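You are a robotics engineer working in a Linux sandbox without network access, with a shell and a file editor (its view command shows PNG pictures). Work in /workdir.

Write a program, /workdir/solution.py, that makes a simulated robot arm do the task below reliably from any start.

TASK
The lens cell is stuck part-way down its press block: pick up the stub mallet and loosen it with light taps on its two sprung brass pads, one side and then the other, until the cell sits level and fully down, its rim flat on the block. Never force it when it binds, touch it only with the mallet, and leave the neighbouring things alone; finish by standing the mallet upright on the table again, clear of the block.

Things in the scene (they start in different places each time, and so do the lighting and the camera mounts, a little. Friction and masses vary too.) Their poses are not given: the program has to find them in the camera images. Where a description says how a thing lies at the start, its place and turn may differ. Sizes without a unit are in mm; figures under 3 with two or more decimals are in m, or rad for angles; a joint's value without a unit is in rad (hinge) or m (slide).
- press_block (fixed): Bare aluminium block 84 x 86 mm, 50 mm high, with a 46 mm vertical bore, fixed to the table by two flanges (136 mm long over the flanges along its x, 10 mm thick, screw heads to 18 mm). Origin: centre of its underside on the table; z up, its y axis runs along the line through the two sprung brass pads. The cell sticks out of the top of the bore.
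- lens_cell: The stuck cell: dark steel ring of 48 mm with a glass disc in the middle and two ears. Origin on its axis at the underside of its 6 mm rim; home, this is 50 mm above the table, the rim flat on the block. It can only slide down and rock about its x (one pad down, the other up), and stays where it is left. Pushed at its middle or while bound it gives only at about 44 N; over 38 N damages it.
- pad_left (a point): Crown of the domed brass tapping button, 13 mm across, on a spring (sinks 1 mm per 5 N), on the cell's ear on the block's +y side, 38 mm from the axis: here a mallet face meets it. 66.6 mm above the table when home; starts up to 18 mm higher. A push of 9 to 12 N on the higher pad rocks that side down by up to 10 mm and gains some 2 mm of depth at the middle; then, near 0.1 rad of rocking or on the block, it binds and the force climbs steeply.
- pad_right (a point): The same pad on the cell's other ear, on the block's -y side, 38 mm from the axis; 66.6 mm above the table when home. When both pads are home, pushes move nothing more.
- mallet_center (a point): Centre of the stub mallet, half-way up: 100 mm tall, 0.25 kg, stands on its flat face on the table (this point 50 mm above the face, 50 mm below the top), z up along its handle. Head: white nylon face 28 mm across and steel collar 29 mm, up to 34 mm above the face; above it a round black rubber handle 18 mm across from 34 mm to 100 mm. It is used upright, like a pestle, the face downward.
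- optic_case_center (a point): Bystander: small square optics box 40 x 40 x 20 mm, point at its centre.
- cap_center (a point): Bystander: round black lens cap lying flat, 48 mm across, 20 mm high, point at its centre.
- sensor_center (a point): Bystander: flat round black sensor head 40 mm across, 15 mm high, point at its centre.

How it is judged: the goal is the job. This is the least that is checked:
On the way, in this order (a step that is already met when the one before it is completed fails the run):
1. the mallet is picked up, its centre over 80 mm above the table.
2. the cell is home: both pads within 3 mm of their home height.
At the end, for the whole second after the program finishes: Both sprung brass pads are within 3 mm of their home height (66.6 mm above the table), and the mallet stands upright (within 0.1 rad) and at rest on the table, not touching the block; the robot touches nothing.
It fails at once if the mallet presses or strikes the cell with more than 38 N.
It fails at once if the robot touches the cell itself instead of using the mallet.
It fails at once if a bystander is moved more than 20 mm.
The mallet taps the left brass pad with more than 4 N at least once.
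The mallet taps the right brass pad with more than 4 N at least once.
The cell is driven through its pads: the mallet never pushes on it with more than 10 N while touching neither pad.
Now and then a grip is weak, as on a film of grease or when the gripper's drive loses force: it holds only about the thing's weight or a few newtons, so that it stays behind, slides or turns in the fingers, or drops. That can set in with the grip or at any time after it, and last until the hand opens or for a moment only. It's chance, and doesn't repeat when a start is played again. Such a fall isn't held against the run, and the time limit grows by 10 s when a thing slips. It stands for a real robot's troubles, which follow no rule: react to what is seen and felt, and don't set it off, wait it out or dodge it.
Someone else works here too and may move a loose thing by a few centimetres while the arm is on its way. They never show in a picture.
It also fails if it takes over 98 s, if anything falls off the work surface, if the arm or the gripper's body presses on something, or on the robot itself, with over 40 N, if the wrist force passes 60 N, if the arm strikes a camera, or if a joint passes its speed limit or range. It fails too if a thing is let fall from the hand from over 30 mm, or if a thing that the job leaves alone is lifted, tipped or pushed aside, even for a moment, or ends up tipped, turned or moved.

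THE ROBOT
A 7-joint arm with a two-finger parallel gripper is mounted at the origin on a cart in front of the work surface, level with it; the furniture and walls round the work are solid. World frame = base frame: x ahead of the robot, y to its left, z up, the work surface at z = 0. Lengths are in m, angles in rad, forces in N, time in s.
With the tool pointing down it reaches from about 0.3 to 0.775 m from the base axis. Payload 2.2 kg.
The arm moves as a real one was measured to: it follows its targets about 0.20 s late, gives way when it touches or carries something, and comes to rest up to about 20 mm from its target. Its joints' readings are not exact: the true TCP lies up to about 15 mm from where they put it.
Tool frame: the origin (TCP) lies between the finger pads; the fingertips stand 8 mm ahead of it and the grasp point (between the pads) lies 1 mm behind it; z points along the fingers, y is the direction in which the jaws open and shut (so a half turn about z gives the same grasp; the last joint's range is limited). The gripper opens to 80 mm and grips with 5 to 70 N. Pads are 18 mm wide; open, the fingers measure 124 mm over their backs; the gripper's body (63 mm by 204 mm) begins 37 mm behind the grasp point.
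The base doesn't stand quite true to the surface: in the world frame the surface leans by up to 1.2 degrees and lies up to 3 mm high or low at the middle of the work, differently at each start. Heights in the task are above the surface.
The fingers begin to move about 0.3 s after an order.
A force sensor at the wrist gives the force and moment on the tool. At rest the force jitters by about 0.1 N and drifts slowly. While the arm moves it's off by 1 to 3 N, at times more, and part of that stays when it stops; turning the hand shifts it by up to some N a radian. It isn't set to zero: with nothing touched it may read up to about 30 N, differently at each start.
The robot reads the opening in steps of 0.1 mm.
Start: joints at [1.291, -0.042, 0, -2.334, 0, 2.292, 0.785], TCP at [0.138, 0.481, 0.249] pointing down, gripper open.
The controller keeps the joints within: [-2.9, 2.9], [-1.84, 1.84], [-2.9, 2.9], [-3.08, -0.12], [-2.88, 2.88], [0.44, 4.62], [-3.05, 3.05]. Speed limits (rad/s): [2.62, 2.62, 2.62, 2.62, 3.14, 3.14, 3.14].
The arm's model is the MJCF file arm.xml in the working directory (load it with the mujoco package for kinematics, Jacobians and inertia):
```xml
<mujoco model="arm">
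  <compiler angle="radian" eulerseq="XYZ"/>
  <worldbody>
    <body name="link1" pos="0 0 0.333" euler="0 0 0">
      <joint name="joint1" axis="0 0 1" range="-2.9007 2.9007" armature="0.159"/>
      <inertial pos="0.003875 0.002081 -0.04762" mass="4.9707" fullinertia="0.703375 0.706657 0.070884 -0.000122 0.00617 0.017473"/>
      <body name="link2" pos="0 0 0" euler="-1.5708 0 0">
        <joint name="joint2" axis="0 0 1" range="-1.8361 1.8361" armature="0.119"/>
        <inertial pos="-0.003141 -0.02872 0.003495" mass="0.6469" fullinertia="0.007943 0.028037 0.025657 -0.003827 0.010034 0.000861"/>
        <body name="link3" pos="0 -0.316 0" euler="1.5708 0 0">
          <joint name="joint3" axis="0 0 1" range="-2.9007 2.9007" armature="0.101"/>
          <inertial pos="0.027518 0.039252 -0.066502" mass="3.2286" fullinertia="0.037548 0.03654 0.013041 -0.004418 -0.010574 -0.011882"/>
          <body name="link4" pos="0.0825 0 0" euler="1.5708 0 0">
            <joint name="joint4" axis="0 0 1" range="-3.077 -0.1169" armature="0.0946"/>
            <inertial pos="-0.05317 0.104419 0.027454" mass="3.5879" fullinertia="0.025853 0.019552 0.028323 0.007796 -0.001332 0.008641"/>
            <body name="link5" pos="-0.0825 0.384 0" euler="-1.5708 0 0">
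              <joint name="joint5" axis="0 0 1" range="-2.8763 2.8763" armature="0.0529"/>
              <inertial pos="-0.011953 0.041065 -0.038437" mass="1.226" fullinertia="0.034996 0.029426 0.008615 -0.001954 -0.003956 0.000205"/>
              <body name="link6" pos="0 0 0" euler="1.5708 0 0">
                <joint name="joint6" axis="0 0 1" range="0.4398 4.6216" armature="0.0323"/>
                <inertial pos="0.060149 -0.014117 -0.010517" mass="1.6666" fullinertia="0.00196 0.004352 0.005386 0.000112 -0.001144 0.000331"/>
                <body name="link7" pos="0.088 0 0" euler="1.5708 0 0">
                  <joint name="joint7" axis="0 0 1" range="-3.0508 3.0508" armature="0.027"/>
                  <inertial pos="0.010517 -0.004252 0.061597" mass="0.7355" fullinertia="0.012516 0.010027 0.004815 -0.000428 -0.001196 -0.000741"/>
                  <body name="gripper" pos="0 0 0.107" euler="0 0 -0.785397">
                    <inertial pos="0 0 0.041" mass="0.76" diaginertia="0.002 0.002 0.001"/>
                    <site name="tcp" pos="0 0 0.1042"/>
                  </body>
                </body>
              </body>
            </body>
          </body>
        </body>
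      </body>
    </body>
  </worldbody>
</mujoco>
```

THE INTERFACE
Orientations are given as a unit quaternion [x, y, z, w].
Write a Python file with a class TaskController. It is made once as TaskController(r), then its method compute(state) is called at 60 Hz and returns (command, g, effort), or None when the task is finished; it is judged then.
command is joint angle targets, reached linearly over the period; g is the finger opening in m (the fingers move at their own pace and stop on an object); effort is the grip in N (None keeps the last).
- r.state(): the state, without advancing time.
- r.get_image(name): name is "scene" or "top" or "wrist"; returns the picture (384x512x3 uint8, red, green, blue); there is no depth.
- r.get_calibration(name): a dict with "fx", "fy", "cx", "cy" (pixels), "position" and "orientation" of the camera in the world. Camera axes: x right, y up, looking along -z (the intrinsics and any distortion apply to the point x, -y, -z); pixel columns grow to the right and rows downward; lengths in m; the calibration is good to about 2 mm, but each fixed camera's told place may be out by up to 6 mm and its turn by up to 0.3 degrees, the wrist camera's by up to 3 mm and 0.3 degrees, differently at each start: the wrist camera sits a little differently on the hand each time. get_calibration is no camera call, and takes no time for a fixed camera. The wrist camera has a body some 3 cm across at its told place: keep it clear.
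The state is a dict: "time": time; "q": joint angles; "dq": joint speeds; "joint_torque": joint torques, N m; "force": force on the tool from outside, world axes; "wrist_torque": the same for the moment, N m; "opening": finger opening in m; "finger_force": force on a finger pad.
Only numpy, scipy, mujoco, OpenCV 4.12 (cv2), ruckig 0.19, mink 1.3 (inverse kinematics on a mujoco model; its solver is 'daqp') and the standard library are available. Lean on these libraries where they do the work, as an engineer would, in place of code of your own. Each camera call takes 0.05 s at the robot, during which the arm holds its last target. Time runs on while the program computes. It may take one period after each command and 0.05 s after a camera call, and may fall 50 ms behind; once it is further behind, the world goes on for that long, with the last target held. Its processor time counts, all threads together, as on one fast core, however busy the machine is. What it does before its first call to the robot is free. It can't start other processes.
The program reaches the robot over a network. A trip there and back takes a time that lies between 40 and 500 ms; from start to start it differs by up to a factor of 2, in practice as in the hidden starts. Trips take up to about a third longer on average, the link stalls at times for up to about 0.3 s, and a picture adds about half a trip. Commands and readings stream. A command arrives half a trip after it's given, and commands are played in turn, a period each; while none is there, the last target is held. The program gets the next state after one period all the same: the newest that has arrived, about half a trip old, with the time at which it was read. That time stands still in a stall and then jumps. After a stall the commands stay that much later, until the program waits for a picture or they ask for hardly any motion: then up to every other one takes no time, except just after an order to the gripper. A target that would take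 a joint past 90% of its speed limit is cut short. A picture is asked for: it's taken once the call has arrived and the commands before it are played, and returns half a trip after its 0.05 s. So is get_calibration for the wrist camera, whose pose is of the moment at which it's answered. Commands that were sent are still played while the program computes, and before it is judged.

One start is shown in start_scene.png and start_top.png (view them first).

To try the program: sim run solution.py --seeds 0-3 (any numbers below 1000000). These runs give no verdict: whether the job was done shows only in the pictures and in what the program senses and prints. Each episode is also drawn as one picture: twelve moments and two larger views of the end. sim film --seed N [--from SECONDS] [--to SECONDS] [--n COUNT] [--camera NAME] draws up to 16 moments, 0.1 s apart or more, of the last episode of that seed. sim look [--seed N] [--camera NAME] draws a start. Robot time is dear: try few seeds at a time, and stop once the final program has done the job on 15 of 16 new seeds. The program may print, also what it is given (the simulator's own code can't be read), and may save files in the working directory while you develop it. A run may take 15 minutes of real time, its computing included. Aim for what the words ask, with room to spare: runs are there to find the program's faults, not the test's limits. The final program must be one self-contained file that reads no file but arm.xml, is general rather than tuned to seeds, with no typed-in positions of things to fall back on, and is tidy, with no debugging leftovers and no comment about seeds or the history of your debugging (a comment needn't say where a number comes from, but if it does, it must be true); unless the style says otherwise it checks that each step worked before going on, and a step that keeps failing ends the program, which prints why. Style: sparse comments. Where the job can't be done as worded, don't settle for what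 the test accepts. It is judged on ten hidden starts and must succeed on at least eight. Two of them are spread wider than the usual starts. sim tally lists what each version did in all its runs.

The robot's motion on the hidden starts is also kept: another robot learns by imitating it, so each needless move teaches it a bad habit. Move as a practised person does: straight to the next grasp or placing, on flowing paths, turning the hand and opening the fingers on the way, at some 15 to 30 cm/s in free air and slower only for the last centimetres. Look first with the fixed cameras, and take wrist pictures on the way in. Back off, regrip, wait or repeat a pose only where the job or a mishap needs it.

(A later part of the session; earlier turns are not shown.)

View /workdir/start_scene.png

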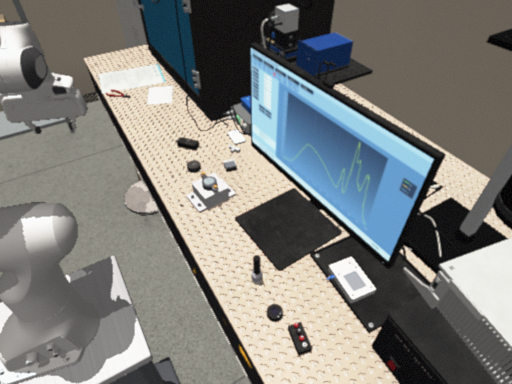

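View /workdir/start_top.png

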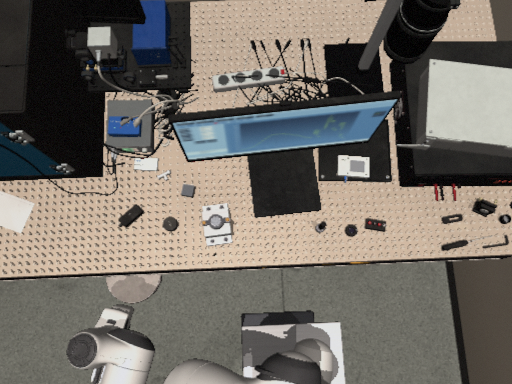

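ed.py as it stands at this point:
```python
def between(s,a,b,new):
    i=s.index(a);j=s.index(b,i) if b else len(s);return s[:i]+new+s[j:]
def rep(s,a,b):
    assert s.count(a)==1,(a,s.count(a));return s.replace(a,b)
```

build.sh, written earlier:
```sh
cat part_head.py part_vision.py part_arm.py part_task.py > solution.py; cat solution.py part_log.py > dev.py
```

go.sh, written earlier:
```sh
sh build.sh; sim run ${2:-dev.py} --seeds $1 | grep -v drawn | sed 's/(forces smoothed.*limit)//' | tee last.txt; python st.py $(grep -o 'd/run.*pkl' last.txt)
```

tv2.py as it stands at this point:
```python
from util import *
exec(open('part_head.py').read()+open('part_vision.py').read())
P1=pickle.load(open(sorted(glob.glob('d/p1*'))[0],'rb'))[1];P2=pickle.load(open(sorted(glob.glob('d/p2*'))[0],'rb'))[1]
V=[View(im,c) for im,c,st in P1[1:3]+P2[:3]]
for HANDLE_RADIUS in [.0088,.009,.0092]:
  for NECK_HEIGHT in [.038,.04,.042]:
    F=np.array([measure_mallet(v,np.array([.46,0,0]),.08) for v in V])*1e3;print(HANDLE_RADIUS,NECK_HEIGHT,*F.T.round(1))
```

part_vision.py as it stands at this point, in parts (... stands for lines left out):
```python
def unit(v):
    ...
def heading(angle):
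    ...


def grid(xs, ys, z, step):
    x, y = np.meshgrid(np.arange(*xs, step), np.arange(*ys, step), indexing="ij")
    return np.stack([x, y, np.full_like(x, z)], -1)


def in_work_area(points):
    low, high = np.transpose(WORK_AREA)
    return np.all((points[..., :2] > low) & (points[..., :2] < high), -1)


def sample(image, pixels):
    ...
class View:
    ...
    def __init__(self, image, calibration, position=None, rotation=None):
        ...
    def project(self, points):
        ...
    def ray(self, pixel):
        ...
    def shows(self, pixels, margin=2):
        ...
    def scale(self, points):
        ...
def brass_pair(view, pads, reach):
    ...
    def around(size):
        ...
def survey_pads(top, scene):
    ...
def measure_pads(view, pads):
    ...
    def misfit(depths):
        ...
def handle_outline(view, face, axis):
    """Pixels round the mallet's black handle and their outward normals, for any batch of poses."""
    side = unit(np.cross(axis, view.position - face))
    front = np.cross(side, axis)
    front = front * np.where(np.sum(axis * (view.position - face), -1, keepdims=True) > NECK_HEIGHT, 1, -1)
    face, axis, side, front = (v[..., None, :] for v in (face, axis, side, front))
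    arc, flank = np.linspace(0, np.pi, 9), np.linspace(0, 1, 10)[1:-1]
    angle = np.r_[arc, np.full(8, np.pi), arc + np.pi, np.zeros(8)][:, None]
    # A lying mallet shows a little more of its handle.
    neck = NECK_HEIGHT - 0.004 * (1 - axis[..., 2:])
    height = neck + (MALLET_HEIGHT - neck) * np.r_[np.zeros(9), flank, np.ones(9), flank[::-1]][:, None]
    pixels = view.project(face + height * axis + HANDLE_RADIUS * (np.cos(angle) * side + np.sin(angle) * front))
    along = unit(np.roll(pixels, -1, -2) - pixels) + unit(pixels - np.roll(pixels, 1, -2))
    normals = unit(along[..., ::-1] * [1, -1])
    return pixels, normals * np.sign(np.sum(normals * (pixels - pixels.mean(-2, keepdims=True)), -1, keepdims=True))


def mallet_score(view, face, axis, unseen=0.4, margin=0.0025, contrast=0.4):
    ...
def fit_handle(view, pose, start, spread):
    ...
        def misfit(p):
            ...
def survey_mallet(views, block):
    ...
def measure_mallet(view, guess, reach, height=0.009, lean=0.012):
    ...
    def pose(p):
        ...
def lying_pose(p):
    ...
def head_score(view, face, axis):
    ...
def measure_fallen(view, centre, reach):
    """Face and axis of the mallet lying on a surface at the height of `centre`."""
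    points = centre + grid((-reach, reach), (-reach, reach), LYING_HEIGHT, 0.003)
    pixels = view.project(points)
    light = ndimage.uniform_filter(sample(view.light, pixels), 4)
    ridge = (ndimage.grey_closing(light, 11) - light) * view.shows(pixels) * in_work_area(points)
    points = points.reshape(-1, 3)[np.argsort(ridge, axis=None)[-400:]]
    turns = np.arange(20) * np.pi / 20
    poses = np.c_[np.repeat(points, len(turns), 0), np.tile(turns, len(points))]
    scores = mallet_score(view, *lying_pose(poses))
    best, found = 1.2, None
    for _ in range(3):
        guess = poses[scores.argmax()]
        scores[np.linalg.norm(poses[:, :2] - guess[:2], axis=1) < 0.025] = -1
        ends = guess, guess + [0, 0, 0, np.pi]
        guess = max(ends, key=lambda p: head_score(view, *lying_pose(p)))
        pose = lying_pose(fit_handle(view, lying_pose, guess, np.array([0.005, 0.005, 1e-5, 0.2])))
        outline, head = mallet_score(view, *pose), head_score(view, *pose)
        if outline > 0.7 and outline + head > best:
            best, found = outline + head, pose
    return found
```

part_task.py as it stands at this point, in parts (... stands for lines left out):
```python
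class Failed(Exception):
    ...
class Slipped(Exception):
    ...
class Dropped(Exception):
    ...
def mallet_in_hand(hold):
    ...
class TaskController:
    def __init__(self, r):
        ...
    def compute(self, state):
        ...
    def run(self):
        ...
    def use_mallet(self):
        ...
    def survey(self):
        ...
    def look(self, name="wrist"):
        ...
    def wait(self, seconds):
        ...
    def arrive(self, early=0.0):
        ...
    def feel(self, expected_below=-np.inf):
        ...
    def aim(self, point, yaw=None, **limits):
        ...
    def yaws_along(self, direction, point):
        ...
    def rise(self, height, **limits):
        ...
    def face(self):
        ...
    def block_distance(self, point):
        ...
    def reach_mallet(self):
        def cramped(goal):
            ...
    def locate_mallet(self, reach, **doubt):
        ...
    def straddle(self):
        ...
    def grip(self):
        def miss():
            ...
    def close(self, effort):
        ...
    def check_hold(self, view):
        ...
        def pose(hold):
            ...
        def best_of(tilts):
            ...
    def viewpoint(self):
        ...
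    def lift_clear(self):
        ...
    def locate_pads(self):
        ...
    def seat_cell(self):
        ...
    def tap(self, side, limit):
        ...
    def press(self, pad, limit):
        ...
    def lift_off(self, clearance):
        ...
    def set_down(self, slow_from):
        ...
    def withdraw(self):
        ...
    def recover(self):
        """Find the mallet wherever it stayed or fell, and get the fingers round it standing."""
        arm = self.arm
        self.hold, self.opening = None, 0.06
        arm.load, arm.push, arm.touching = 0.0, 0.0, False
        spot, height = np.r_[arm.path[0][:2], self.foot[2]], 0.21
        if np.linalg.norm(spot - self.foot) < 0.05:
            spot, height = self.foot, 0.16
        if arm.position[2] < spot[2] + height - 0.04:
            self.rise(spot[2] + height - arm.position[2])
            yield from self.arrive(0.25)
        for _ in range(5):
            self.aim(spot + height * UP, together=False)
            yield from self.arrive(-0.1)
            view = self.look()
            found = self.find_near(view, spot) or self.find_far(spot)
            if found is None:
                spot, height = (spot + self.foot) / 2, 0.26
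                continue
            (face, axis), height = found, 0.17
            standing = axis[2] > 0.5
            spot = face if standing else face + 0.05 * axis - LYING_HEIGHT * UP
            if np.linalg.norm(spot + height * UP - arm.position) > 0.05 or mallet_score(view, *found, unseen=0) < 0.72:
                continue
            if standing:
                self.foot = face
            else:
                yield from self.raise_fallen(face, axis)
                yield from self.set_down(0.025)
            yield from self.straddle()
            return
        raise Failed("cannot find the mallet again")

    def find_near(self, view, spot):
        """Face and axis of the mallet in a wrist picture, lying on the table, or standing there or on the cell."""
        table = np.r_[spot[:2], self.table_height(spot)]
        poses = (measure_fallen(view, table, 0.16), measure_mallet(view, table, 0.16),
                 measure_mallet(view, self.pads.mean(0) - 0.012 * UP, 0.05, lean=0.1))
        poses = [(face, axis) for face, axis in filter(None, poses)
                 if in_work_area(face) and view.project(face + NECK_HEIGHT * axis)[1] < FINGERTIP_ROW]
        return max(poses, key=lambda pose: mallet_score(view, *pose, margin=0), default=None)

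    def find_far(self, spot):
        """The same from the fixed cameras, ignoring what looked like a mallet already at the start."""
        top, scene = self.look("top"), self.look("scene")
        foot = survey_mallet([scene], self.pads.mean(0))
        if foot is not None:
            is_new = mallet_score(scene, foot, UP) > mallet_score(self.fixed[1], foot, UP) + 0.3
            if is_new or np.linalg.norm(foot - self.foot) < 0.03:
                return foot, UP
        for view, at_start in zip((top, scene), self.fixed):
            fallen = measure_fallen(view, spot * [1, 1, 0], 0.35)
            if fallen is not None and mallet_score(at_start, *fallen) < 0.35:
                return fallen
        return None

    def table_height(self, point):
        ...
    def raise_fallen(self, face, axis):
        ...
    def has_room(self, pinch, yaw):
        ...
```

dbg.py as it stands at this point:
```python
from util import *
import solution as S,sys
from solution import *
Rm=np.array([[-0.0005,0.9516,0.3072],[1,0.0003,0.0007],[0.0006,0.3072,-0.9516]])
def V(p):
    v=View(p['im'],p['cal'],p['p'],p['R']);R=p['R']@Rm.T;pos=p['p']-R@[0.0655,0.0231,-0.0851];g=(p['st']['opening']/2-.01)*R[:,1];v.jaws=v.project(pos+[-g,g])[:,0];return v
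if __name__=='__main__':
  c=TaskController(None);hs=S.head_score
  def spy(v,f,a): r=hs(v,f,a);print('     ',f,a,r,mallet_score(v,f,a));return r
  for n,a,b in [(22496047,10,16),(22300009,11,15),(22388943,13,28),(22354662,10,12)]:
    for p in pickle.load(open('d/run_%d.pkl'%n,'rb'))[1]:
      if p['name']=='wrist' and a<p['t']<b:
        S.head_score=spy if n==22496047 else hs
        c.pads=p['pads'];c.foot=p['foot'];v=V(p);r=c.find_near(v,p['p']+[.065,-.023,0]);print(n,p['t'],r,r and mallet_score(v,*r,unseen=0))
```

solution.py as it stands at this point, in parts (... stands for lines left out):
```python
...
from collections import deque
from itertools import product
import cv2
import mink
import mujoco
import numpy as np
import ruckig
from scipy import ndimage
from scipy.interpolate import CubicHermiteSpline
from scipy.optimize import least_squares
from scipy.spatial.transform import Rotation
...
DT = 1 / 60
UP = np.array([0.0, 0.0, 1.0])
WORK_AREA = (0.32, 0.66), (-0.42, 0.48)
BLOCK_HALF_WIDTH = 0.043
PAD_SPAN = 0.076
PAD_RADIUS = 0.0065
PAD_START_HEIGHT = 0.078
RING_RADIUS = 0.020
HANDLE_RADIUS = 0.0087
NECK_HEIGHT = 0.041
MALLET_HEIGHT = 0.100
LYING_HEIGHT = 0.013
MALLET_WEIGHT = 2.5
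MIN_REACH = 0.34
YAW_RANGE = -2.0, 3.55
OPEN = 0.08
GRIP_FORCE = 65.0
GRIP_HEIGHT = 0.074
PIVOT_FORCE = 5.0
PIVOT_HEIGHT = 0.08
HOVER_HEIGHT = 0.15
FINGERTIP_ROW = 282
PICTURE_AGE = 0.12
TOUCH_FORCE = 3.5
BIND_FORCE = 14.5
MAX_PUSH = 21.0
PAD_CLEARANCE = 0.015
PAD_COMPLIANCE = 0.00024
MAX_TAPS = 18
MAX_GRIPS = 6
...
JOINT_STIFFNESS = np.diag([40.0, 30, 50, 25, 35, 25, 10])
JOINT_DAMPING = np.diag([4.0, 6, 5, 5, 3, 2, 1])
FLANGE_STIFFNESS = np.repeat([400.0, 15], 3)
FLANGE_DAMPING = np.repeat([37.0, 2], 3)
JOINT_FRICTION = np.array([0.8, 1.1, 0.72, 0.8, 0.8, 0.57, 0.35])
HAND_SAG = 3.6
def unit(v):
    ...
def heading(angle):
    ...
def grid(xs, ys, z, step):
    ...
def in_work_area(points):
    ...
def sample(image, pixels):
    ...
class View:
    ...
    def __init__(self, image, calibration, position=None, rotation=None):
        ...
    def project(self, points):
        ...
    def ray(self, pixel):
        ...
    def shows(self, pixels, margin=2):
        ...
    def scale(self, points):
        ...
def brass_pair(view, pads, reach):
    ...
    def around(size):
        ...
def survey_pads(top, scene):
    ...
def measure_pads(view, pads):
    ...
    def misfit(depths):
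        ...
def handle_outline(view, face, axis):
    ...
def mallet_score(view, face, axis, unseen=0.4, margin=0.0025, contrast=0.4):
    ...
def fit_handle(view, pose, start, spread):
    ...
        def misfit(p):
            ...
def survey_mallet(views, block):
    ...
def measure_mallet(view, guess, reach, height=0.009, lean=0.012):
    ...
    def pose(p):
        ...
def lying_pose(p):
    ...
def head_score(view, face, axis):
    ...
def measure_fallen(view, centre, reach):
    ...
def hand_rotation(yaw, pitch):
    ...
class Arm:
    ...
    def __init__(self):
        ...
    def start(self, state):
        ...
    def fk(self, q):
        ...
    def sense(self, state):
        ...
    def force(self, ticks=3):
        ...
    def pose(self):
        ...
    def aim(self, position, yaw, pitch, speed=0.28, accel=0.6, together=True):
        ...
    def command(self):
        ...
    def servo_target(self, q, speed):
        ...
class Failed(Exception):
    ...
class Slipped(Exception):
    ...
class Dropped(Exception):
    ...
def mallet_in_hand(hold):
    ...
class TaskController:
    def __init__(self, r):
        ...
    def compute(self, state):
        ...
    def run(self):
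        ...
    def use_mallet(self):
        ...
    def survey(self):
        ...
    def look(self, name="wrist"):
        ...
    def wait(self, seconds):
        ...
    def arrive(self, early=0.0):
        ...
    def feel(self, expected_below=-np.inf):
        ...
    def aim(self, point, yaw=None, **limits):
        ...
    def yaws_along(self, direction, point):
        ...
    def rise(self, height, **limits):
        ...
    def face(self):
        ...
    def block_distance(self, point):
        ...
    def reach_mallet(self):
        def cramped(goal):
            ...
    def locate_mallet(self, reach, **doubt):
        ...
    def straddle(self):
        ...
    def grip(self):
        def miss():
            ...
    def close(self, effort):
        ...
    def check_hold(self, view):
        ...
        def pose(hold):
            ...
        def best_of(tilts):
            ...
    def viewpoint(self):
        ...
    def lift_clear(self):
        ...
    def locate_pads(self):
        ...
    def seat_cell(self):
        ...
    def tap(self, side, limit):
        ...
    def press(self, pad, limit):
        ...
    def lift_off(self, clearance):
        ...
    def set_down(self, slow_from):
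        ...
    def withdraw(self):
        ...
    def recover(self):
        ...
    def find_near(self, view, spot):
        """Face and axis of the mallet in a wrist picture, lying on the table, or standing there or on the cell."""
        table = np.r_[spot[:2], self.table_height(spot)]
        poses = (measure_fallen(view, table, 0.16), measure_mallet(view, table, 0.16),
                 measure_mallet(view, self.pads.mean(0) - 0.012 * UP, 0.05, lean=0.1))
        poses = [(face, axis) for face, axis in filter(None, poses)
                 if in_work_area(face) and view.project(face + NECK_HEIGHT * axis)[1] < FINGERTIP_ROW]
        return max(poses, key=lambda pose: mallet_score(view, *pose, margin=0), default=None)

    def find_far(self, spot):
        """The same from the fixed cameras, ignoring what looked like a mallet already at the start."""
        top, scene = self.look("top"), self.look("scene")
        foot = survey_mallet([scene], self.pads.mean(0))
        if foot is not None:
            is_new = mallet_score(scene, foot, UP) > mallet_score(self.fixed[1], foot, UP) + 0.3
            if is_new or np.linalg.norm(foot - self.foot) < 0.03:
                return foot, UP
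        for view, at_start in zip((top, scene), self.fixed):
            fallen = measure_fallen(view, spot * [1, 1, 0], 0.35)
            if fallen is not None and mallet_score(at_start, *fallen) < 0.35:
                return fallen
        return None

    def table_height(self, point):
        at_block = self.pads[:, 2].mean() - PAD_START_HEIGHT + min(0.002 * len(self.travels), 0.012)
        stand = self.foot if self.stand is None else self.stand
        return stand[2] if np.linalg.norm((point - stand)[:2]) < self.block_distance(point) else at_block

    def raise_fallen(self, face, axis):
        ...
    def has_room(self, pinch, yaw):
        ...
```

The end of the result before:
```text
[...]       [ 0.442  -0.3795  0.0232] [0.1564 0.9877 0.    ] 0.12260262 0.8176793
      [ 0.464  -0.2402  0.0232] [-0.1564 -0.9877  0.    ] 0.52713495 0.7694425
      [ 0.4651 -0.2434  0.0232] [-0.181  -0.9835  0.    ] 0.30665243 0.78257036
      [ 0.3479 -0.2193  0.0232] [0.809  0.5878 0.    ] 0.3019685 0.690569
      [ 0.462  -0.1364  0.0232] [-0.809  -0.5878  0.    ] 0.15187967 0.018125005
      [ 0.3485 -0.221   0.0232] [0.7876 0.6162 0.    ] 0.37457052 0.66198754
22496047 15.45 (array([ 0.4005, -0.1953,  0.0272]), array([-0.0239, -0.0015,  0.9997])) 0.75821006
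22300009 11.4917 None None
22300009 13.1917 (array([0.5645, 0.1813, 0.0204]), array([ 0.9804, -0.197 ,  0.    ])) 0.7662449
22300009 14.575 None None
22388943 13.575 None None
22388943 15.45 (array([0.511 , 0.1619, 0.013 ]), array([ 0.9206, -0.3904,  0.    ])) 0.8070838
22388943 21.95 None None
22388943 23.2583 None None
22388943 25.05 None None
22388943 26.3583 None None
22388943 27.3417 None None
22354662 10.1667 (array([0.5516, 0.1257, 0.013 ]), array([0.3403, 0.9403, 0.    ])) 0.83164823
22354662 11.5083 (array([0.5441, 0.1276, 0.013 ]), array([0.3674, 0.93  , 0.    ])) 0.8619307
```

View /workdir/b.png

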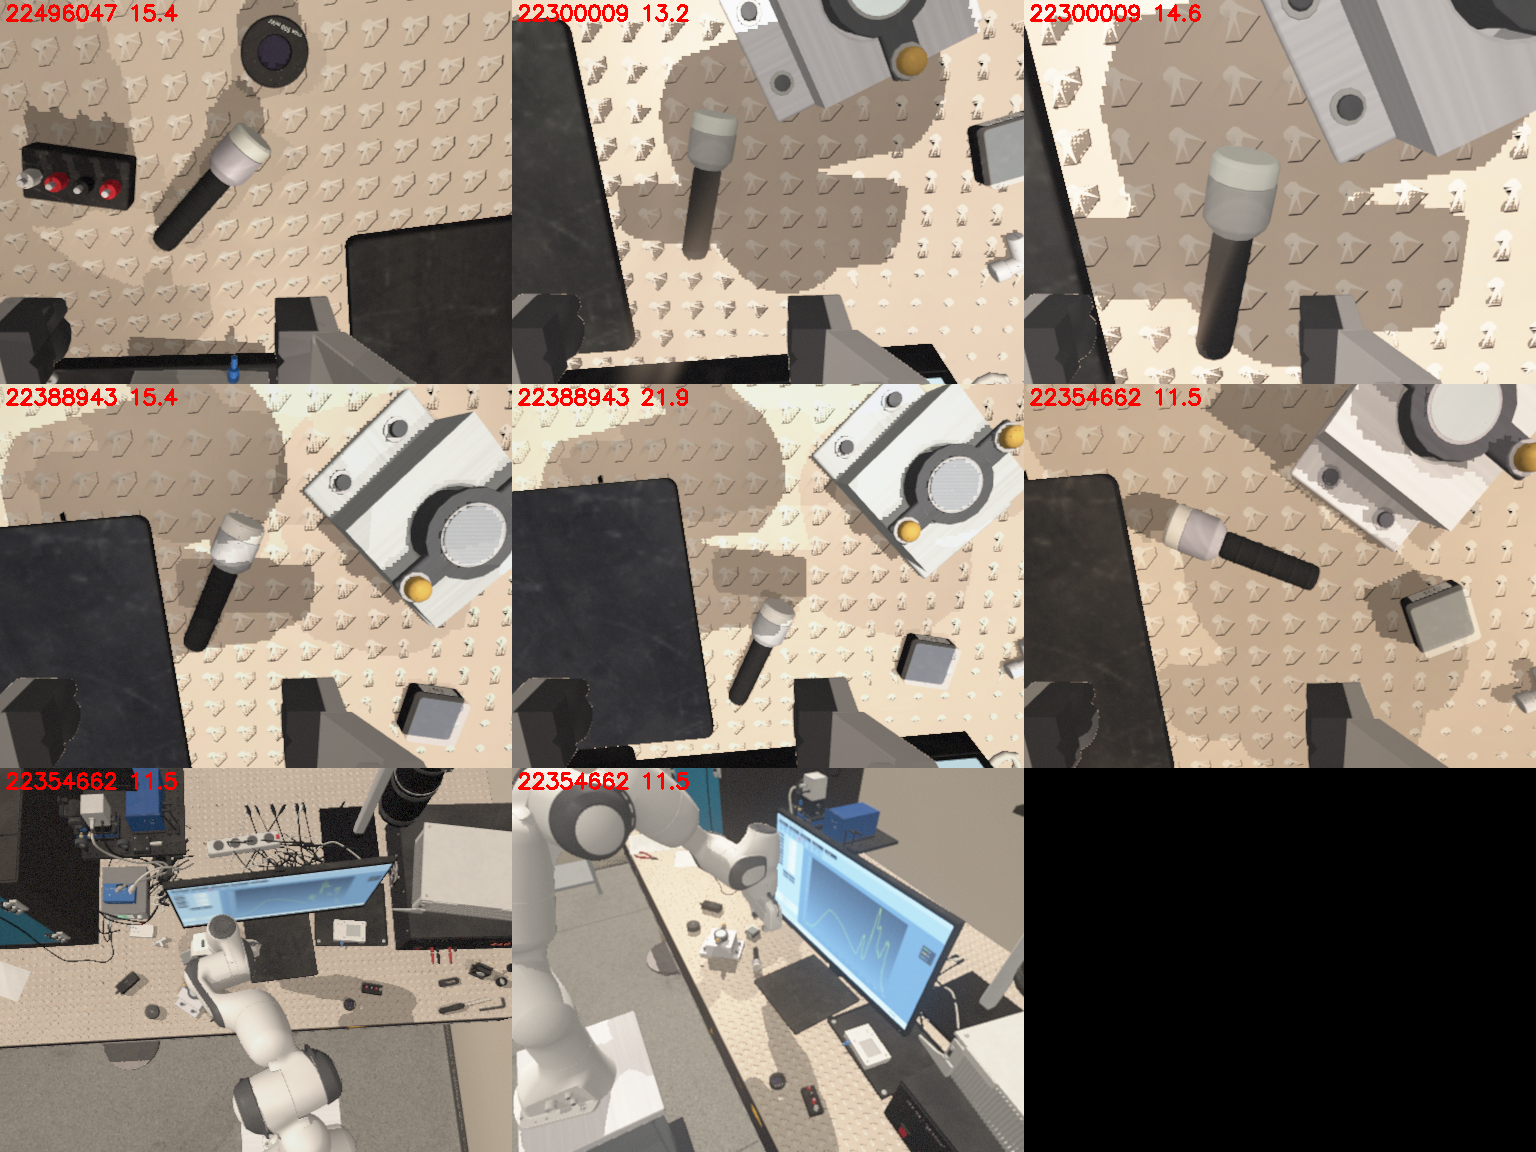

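```bash
cd /workdir; python - <<'E'
from ed import *
s=open('part_vision.py').read()
s=rep(s,"[0.005, 0.005, 1e-5, 0.2]","[0.005, 0.005, 0.002, 0.2]")
s=rep(s,"NECK_HEIGHT - 0.004 * (1","NECK_HEIGHT - 0.002 * (1")
s=rep(s,"outline, head = mallet_score(view, *pose), head","outline, head = mallet_score(view, *pose, margin=0.004), head")
s=rep(s," * view.shows(pixels) * in_work_area(points)"," * view.shows(pixels) * in_work_area(points, 0.03)")
s=rep(s,"def in_work_area(points):","def in_work_area(points, margin=0.0):")
s=rep(s,"> low) & (points[..., :2] < high)","> low - margin) & (points[..., :2] < high + margin)")
open('part_vision.py','w').write(s)
s=open('part_task.py').read()
s=between(s,"        poses = [(face, axis) for","    def find_far",'''
        def match(pose):
            return sum(mallet_score(view, *pose, margin=margin) for margin in (0.0, 0.003)) / 2

        return max((pose for pose in poses if pose and in_work_area(pose[0]) and match(pose) > 0.7),
                   key=match, default=None)

''')
s=rep(s,'''            if np.linalg.norm(spot + height * UP - arm.position) > 0.05 or''','''            if not in_work_area(spot):
                raise Failed("the mallet has rolled out of reach")
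            if np.linalg.norm(spot + height * UP - arm.position) > 0.05 or''')
open('part_task.py','w').write(s)
E
sh build.sh; cat > dbg2.py <<'E'
from dbg import *
c=TaskController(None)
for truth,cases in dict(L=[(22496047,10,12),(22496047,15,16),(22496047,26,27),(22300009,13,14),(22388943,15,28),(22354662,10,12),(22327378,13,15),(20986916,15,24),(20986916,27,29),(21315966,12,16),(21310226,13,15),(21300163,15,23),(21076348,12,27),(20549795,13,16),(20533278,12,22),(20435646,10,11),(20434791,10,11)],
   S=[(20969925,11,13),(20107329,7,10),(20127735,9,17.5),(20118136,9,12),(21266397,11,12),(22244480,7,8),(21927528,7,8)],N=[(20515371,13,22),(22496047,12.5,13.5),(22496047,24,25)]).items():
  for n,a,b in cases:
    o=[]
    for p in pickle.load(open('d/run_%d.pkl'%n,'rb'))[1]:
      if p['name']=='wrist' and a<p['t']<=b and p['hold'] is None:
        c.pads=p['pads'];c.foot=p['foot']*[1,1,p['foot'][2]<.02];v=V(p);r=c.find_near(v,p['p']+[.065,-.023,0]);o.append('N' if not r else '%s %.2f z%.0f'%('LS'[int(r[1][2]>.5)],mallet_score(v,*r,unseen=0),r[0][2]*1e3))
    print(truth,n,o)
D=[]
for fn in sorted(glob.glob('d/run*')):
    W=[p for p in pickle.load(open(fn,'rb'))[1] if p['name']=='wrist']
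    a=measure_mallet(V(W[0]),W[0]['foot'],.08);f=a[0]+NECK_HEIGHT*(a[1]-UP);b=measure_mallet(V(W[1]),f,.05,1e-4,.004)
    D.append([*(b[0]+NECK_HEIGHT*(b[1]-UP)-f)[:2],f[2],np.linalg.norm(a[1][:2]),np.linalg.norm(b[1][:2]),mallet_score(V(W[0]),*a),mallet_score(V(W[1]),*b)])
print(len(D),np.min(D,0),np.max(D,0),sep='\n')
E
python dbg2.py
```

```text
L 22496047 ['L 1.00 z10']
L 22496047 ['L 1.00 z14']
L 22496047 ['L 1.00 z14']
L 22300009 ['L 1.00 z16']
L 22388943 ['L 1.00 z6', 'L 0.94 z-8', 'L 1.00 z4', 'L 1.00 z4', 'N', 'L 1.00 z8']
L 22354662 ['L 0.83 z21', 'L 0.94 z33']
L 22327378 ['L 0.96 z31']
L 20986916 ['L 1.00 z18', 'L 0.85 z24']
L 20986916 ['L 1.00 z36', 'L 1.00 z19']
L 21315966 ['L 0.79 z15', 'L 0.91 z30', 'L 1.00 z26']
L 21310226 ['L 1.00 z30']
L 21300163 ['L 0.99 z16', 'L 0.99 z25', 'L 0.98 z19']
L 21076348 ['L 0.83 z19', 'L 1.00 z20', 'L 1.00 z19', 'L 1.00 z21']
L 20549795 ['L 0.75 z-20', 'L 1.00 z20']
L 20533278 ['L 0.95 z-3', 'L 1.00 z26']
L 20435646 ['L 1.00 z6']
L 20434791 ['L 1.00 z21']
S 20969925 ['S 0.73 z69', 'S 1.00 z75']
S 20107329 ['S 0.79 z12', 'S 0.87 z6']
S 20127735 ['L 0.66 z17', 'S 1.00 z6', 'S 1.00 z5', 'S 1.00 z5']
S 20118136 ['N', 'S 1.00 z8']
S 21266397 ['S 1.00 z71']
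S 22244480 ['S 0.93 z7']
S 21927528 ['S 1.00 z-1']
N 20515371 ['N', 'N', 'N', 'L 0.89 z29', 'N']
N 22496047 ['N']
N 22496047 ['N']
50
[-0.0024  0.0004 -0.0034  0.0033  0.0005  0.9041  0.8481]
[0.0003 0.0039 0.0114 0.0534 0.0306 1.     0.8853]
```

```bash
cd /workdir; python - <<'E'
from ed import *
s=open('part_task.py').read()
s=between(s,"        poses = (measure_fallen","        def match",'''        poses = [measure_mallet(view, table, 0.16),
                 measure_mallet(view, self.pads.mean(0) - 0.012 * UP, 0.05, lean=0.1)]
        fallen = measure_fallen(view, table, 0.16)
        if fallen and not self.was_dark(*fallen):
            poses.append(fallen)

''')
s=between(s,"        for view, at_start in zip","    def table_height",'''        for view in (top, scene):
            fallen = measure_fallen(view, spot * [1, 1, 0], 0.35)
            if fallen and not self.was_dark(*fallen):
                return fallen
        return None

    def was_dark(self, face, axis):
        """Whether some other black thing already lay along this handle at the start."""
        top = self.fixed[0]
        handle = sample(top.light, top.project(face + np.linspace(NECK_HEIGHT, MALLET_HEIGHT, 9)[:, None] * axis))
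        table = sample(top.light, top.project(grid(*WORK_AREA, 0.0, 0.02)))
        return np.median(handle) < np.median(table) - 0.6

''')
open('part_task.py','w').write(s)
E
sh go.sh 25 drop0.py | grep -v ' tap '; sh go.sh 19-19 drop1.py | grep -v ' tap '; sh go.sh 26-27 drop2.py | grep -v ' tap '; awk 'length>120{print FILENAME": "FNR": "length}' solution.py
```

```text
seed 25: ran (49.9 s, 0.42 s of it while the program computed)
  peaks : {'wrist_N': 16.4, 'joint_speed': 0.47}
  printed:
    0.4 survey [455.3, 186.4, 76.5, 436.6, 111.3, 79.5] [450.5, -211.5, 0.0]
    3.9 straddle [458.3, -215.7, 8.9]
    6.0 grip [458.5, -213.8, 8.9] [0.2, 0.0, 73.2, -0.0]
    TOPPLE
    The mallet is not where it should be; looking for it.
    11.0 near [458.5, -213.8, 8.9] [437.0, -192.0, 12.9] [728.0, -685.5, 0.0] [1000.0]
    20.4 straddle [459.7, -214.4, 8.9]
    21.1 straddle [477.7, -212.3, 9.0]
    22.6 grip [475.4, -215.4, 8.9] [2.8, 0.0, 74.8, 0.0]
    24.8 hold [2.8, -0.7, 74.8, -0.0]
    24.8 pads [464.1, 179.9, 83.5, 447.4, 105.8, 86.5]
    The cell is home after 7 taps (the last moved it 0.1 mm) and the mallet stands on the table.
    d/run_22638704.pkl
1 run
d/run_22638704.pkl 16(-8,6) 16(-8,15) 16(-9,6) 16(-6,12) 17(-9,5) 17(-7,6) 19(-10,3)
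    grip z [ 82.2  81.6  16.9  16.6  20.2 101.6  83.8  84. ] weak drive ticks 45
seed 19: ran (14.75 s, 0.56 s of it while the program computed)
  peaks : {'wrist_N': 13.28, 'joint_speed': 0.55}
  printed:
    0.5 survey [530.7, 297.0, 79.3, 462.3, 263.8, 76.7] [431.0, 73.5, 0.0]
    3.0 straddle [441.4, 68.0, 3.3]
    5.2 grip [440.2, 69.5, 3.4] [1.6, 0.0, 73.8, -0.0]
    7.0 hold [1.6, 0.5, 73.8, -0.0]
    7.0 pads [537.8, 281.0, 85.9, 469.9, 247.0, 83.3]
    DROP 9.4583
    10.4 hold [1.6, 2.7, 72.8, -0.0] [1.6, 6.5, 59.7, 80.0]
    Taking a new grip: the mallet is not where the fingers took it
    The mallet is not where it should be; looking for it.
    11.5 near [523.2, 270.0, 3.4] [619.8, 204.4, -6.3] [8.4, 12.5, 999.9] [745.4000244140625]
    12.9 near [619.8, 204.4, -6.3] [579.3, 217.1, 18.2] [923.5, -383.7, 0.0] [1000.0]
    Stopped: the fallen mallet lies where the hand has no room
    d/run_22667849.pkl
1 run
d/run_22667849.pkl 16(-8,8)
    grip z [ 77.2 175.2] weak drive ticks 34
seed 26: ran (12.41 s, 0.55 s of it while the program computed)
  peaks : {'wrist_N': 4.04, 'joint_speed': 0.5}
  printed:
    0.6 survey [463.9, 251.9, 80.2, 515.4, 196.1, 75.8] [455.0, -82.5, 0.0]
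    3.7 straddle [467.6, -90.3, 4.1]
    5.9 grip [466.6, -88.3, 4.2] [1.3, 0.0, 73.8, -0.0]
    DROP 7.25
    8.1 hold [1.3, -3.6, 64.1, -0.0] [1.3, -7.5, 101.2, 640.0]
    Taking a new grip: the mallet has shifted in the fingers
    The mallet is not where it should be; looking for it.
    9.2 near [490.4, 108.0, 4.2] [426.8, 131.6, -21.7] [3.4, -0.7, 1000.0] [939.0999755859375]
    10.5 near [426.8, 131.6, -21.7] [410.0, 94.2, 19.8] [373.9, 927.5, 0.0] [939.0999755859375]
    Stopped: the fallen mallet lies where the hand has no room
    d/run_22689858.pkl
seed 27: ran (30.92 s, 1.01 s of it while the program computed)
  peaks : {'wrist_N': 9.3, 'joint_speed': 0.5}; upsets: ['mallet was moved 32 mm at 2.3 s']
  printed:
    0.5 survey [466.3, 255.0, 78.3, 437.6, 184.4, 77.7] [459.5, -67.5, 0.0]
    3.5 straddle [437.0, -49.9, 4.6]
    5.8 grip [435.9, -46.4, 4.4] [1.9, 0.0, 74.3, 0.0]
    DROP 6.825
    7.7 hold [1.9, -3.1, 64.1, -0.0] [1.9, 6.1, 103.6, 240.0]
    Taking a new grip: the mallet is not where the fingers took it
    The mallet is not where it should be; looking for it.
    9.1 near [452.3, 107.6, 4.4] [487.0, 31.9, 28.7] [120.4, 992.7, 0.0] [900.9000244140625]
    10.2 near [493.1, 81.5, 15.7] [486.0, 30.6, 28.9] [134.6, 990.9, 0.0] [934.0999755859375]
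    The mallet is not where it should be; looking for it.
    19.1 near [496.8, 109.8, 4.4] [480.3, 32.1, 12.6] [162.7, 986.7, 0.0] [723.5999755859375]
    20.2 near [488.5, 81.4, -0.4] [475.9, 32.8, 25.5] [156.3, 987.7, 0.0] [940.0999755859375]
    The mallet is not where it should be; looking for it.
    29.1 near [485.9, 96.1, 4.4] [482.1, 88.8, 40.3] [-190.4, 981.7, 0.0] [862.4000244140625]
    Stopped: the fallen mallet lies where the hand has no room
    d/run_22705201.pkl
2 run
d/run_22689858.pkl
    grip z [ 78.  185.6] weak drive ticks 26
d/run_22705201.pkl
    grip z [ 78.7 186.4  23.6  23.4  27.   51.6  23.7  23.   26.7 102.6] weak drive ticks 55
```

```bash
cd /workdir; sh build.sh; grep -n "pickle\|seed\|open(" solution.py; for r in 100-107 108-115; do sim run solution.py --seeds $r | grep -v "drawn\|printed" | sed 's/(forces smoothed.*limit)//'; done; sim tally | tail -3
```

```text
seed 100: ran (35.74 s, 0.17 s of it while the program computed)
  peaks : {'wrist_N': 16.21, 'joint_speed': 0.5}
    The cell is home after 8 taps (the last moved it 1.0 mm) and the mallet stands on the table.
seed 101: ran (36.47 s, 0.16 s of it while the program computed)
  peaks : {'wrist_N': 16.5, 'joint_speed': 0.55}
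    The cell is home after 9 taps (the last moved it 0.8 mm) and the mallet stands on the table.
seed 102: ran (36.54 s, 0.15 s of it while the program computed)
  peaks : {'wrist_N': 14.27, 'joint_speed': 0.5}; upsets: ['mallet was moved 26 mm at 2.5 s']
    The cell is home after 9 taps (the last moved it 0.5 mm) and the mallet stands on the table.
seed 103: ran (35.53 s, 0.16 s of it while the program computed)
  peaks : {'wrist_N': 16.09, 'joint_speed': 0.47}; upsets: ['mallet was moved 18 mm at 3.0 s']
    The cell is home after 7 taps (the last moved it 0.5 mm) and the mallet stands on the table.
seed 104: ran (36.91 s, 0.15 s of it while the program computed)
  peaks : {'wrist_N': 15.87, 'joint_speed': 0.53}
    The cell is home after 9 taps (the last moved it 0.1 mm) and the mallet stands on the table.
seed 105: ran (39.08 s, 0.17 s of it while the program computed)
  peaks : {'wrist_N': 16.4, 'joint_speed': 0.5}; upsets: ['mallet was moved 29 mm at 2.9 s']
    The cell is home after 8 taps (the last moved it 0.7 mm) and the mallet stands on the table.
seed 106: ran (39.85 s, 0.16 s of it while the program computed)
  peaks : {'wrist_N': 17.77, 'joint_speed': 0.49}
    The cell is home after 9 taps (the last moved it 0.2 mm) and the mallet stands on the table.
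seed 107: ran (38.74 s, 0.17 s of it while the program computed)
  peaks : {'wrist_N': 14.52, 'joint_speed': 0.45}
    The cell is home after 9 taps (the last moved it 0.8 mm) and the mallet stands on the table.
8 run
seed 108: ran (42.63 s, 0.17 s of it while the program computed)
  peaks : {'wrist_N': 15.54, 'joint_speed': 0.47}; upsets: ['mallet was moved 27 mm at 2.9 s']
    The cell is home after 10 taps (the last moved it 0.7 mm) and the mallet stands on the table.
seed 109: ran (37.15 s, 0.16 s of it while the program computed)
  peaks : {'wrist_N': 15.81, 'joint_speed': 0.49}
    The cell is home after 9 taps (the last moved it 0.8 mm) and the mallet stands on the table.
seed 110: ran (31.17 s, 0.16 s of it while the program computed)
  peaks : {'wrist_N': 16.0, 'joint_speed': 0.55}
    The cell is home after 7 taps (the last moved it 0.1 mm) and the mallet stands on the table.
seed 111: ran (38.25 s, 0.16 s of it while the program computed)
  peaks : {'wrist_N': 15.04, 'joint_speed': 0.47}
    The cell is home after 9 taps (the last moved it 0.6 mm) and the mallet stands on the table.
seed 112: ran (37.18 s, 0.15 s of it while the program computed)
  peaks : {'wrist_N': 16.86, 'joint_speed': 0.52}
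    The cell is home after 8 taps (the last moved it 0.1 mm) and the mallet stands on the table.
seed 113: ran (36.62 s, 0.16 s of it while the program computed)
  peaks : {'wrist_N': 17.27, 'joint_speed': 0.51}
    The cell is home after 9 taps (the last moved it 0.3 mm) and the mallet stands on the table.
seed 114: ran (36.48 s, 0.14 s of it while the program computed)
  peaks : {'wrist_N': 14.42, 'joint_speed': 0.5}
    The cell is home after 9 taps (the last moved it 0.8 mm) and the mallet stands on the table.
seed 115: ran (37.17 s, 0.17 s of it while the program computed)
  peaks : {'wrist_N': 14.42, 'joint_speed': 0.48}
    The cell is home after 9 taps (the last moved it 0.6 mm) and the mallet stands on the table.
8 run
version 20, drop1.py: 1 runs, on seeds 19; peak wrist force 13 N, highest fall 29 mm, largest shift of a thing to be left alone 0 mm
version 21, drop2.py: 2 runs, on seeds 26-27; peak wrist force 9 N, highest fall 66 mm, largest shift of a thing to be left alone 0 mm
version 22, solution.py as it stands: 16 runs, on seeds 100-115; peak wrist force 18 N, highest fall 0 mm, largest shift of a thing to be left alone 0 mm
```

```bash
cd /workdir; python - <<'E'
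import cv2,glob,numpy as np
ims=[]
for s in range(100,116):
    im=cv2.imread(glob.glob('pics/film_*_%d.png'%s)[0])[675:]
    x=np.hstack([cv2.resize(im[100:400,100:380],(250,268)),cv2.resize(im[180:320,750:1050],(574,268),interpolation=cv2.INTER_CUBIC)]);cv2.putText(x,str(s),(5,22),0,.7,(0,0,255),2);ims.append(x)
cv2.imwrite('a.png',np.vstack([np.hstack(ims[i:i+2]) for i in range(0,16,2)]))
E
sim tally | grep -i drop; mkdir -p dev && mv part_*.py probe*.py id*.py drop?.py droptest.py dev.py ver.py dbg*.py t[a-z]*.py v.py v2.py st.py mont.py ed.py util.py core.py build.sh go.sh last.txt b.png c.png e.png d dev/; ls
```

View /workdir/a.png

```text
version 11, drop1.py: 4 runs, on seeds 16-19; peak wrist force 14 N, highest fall 52 mm, largest shift of a thing to be left alone 0 mm
version 12, drop1.py: 4 runs, on seeds 16-19; peak wrist force 18 N, highest fall 73 mm, largest shift of a thing to be left alone 0 mm
version 16, drop1.py: 2 runs, on seeds 19-20; peak wrist force 38 N, highest fall 80 mm, largest shift of a thing to be left alone 0 mm
version 17, drop2.py: 2 runs, on seeds 22-23; peak wrist force 9 N, highest fall 79 mm, largest shift of a thing to be left alone 0 mm
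version 18, drop0.py: 1 runs, on seeds 25; peak wrist force 3 N, highest fall 2 mm, largest shift of a thing to be left alone 0 mm
version 19, drop0.py: 1 runs, on seeds 25; peak wrist force 16 N, highest fall 7 mm, largest shift of a thing to be left alone 0 mm
version 20, drop1.py: 1 runs, on seeds 19; peak wrist force 13 N, highest fall 29 mm, largest shift of a thing to be left alone 0 mm
version 21, drop2.py: 2 runs, on seeds 26-27; peak wrist force 9 N, highest fall 66 mm, largest shift of a thing to be left alone 0 mm
a.png
arm.xml
dev
pics
solution.py
start_scene.png
start_top.png
```

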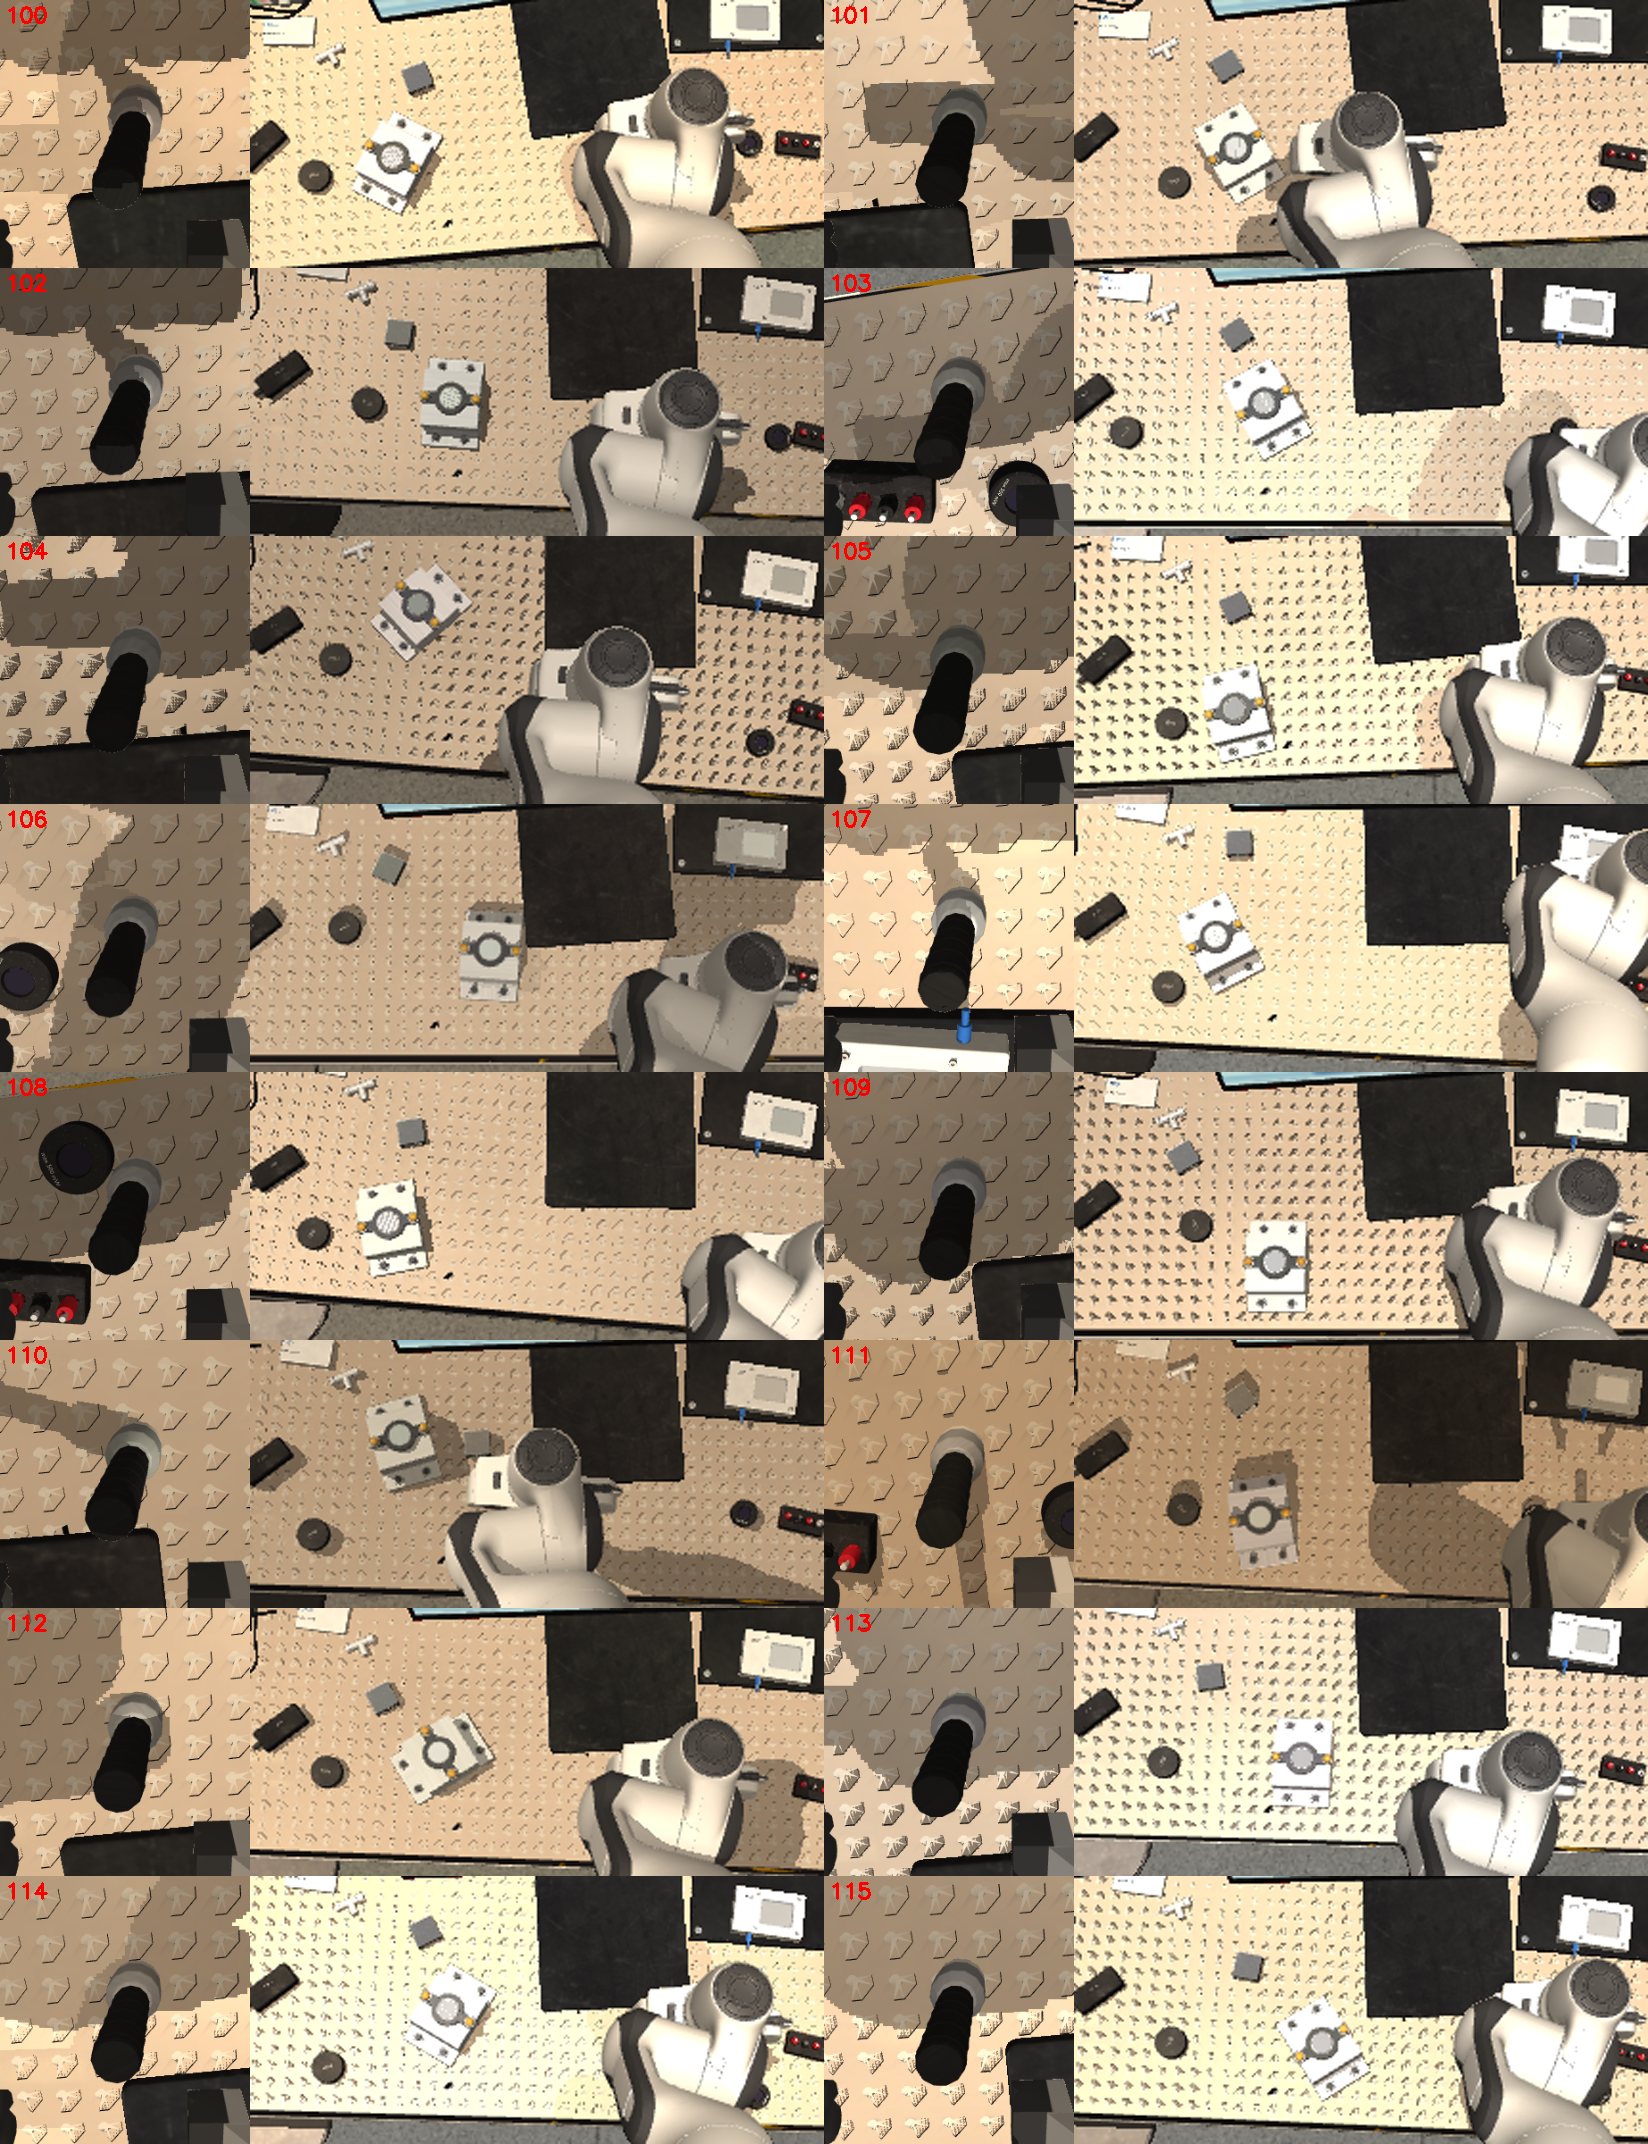

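```bash
cd /workdir; mv a.png dev/; sim tally
```

```text
versions 1-10: 45 runs
version 11, drop1.py: 4 runs, on seeds 16-19; peak wrist force 14 N, highest fall 52 mm, largest shift of a thing to be left alone 0 mm
version 12, drop1.py: 4 runs, on seeds 16-19; peak wrist force 18 N, highest fall 73 mm, largest shift of a thing to be left alone 0 mm
version 13, ver.py: 3 runs, on seeds 5-7; peak wrist force 17 N, highest fall 0 mm, largest shift of a thing to be left alone 0 mm
version 14, dev.py: 8 runs, on seeds 20-27; peak wrist force 18 N, highest fall 0 mm, largest shift of a thing to be left alone 0 mm
version 15, dev.py: 1 runs, on seeds 4; peak wrist force 16 N, highest fall 0 mm, largest shift of a thing to be left alone 0 mm
version 16, drop1.py: 2 runs, on seeds 19-20; peak wrist force 38 N, highest fall 80 mm, largest shift of a thing to be left alone 0 mm
version 17, drop2.py: 2 runs, on seeds 22-23; peak wrist force 9 N, highest fall 79 mm, largest shift of a thing to be left alone 0 mm
version 18, drop0.py: 1 runs, on seeds 25; peak wrist force 3 N, highest fall 2 mm, largest shift of a thing to be left alone 0 mm
version 19, drop0.py: 1 runs, on seeds 25; peak wrist force 16 N, highest fall 7 mm, largest shift of a thing to be left alone 0 mm
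version 20, drop1.py: 1 runs, on seeds 19; peak wrist force 13 N, highest fall 29 mm, largest shift of a thing to be left alone 0 mm
version 21, drop2.py: 2 runs, on seeds 26-27; peak wrist force 9 N, highest fall 66 mm, largest shift of a thing to be left alone 0 mm
version 22, solution.py as it stands: 16 runs, on seeds 100-115; peak wrist force 18 N, highest fall 0 mm, largest shift of a thing to be left alone 0 mm
```

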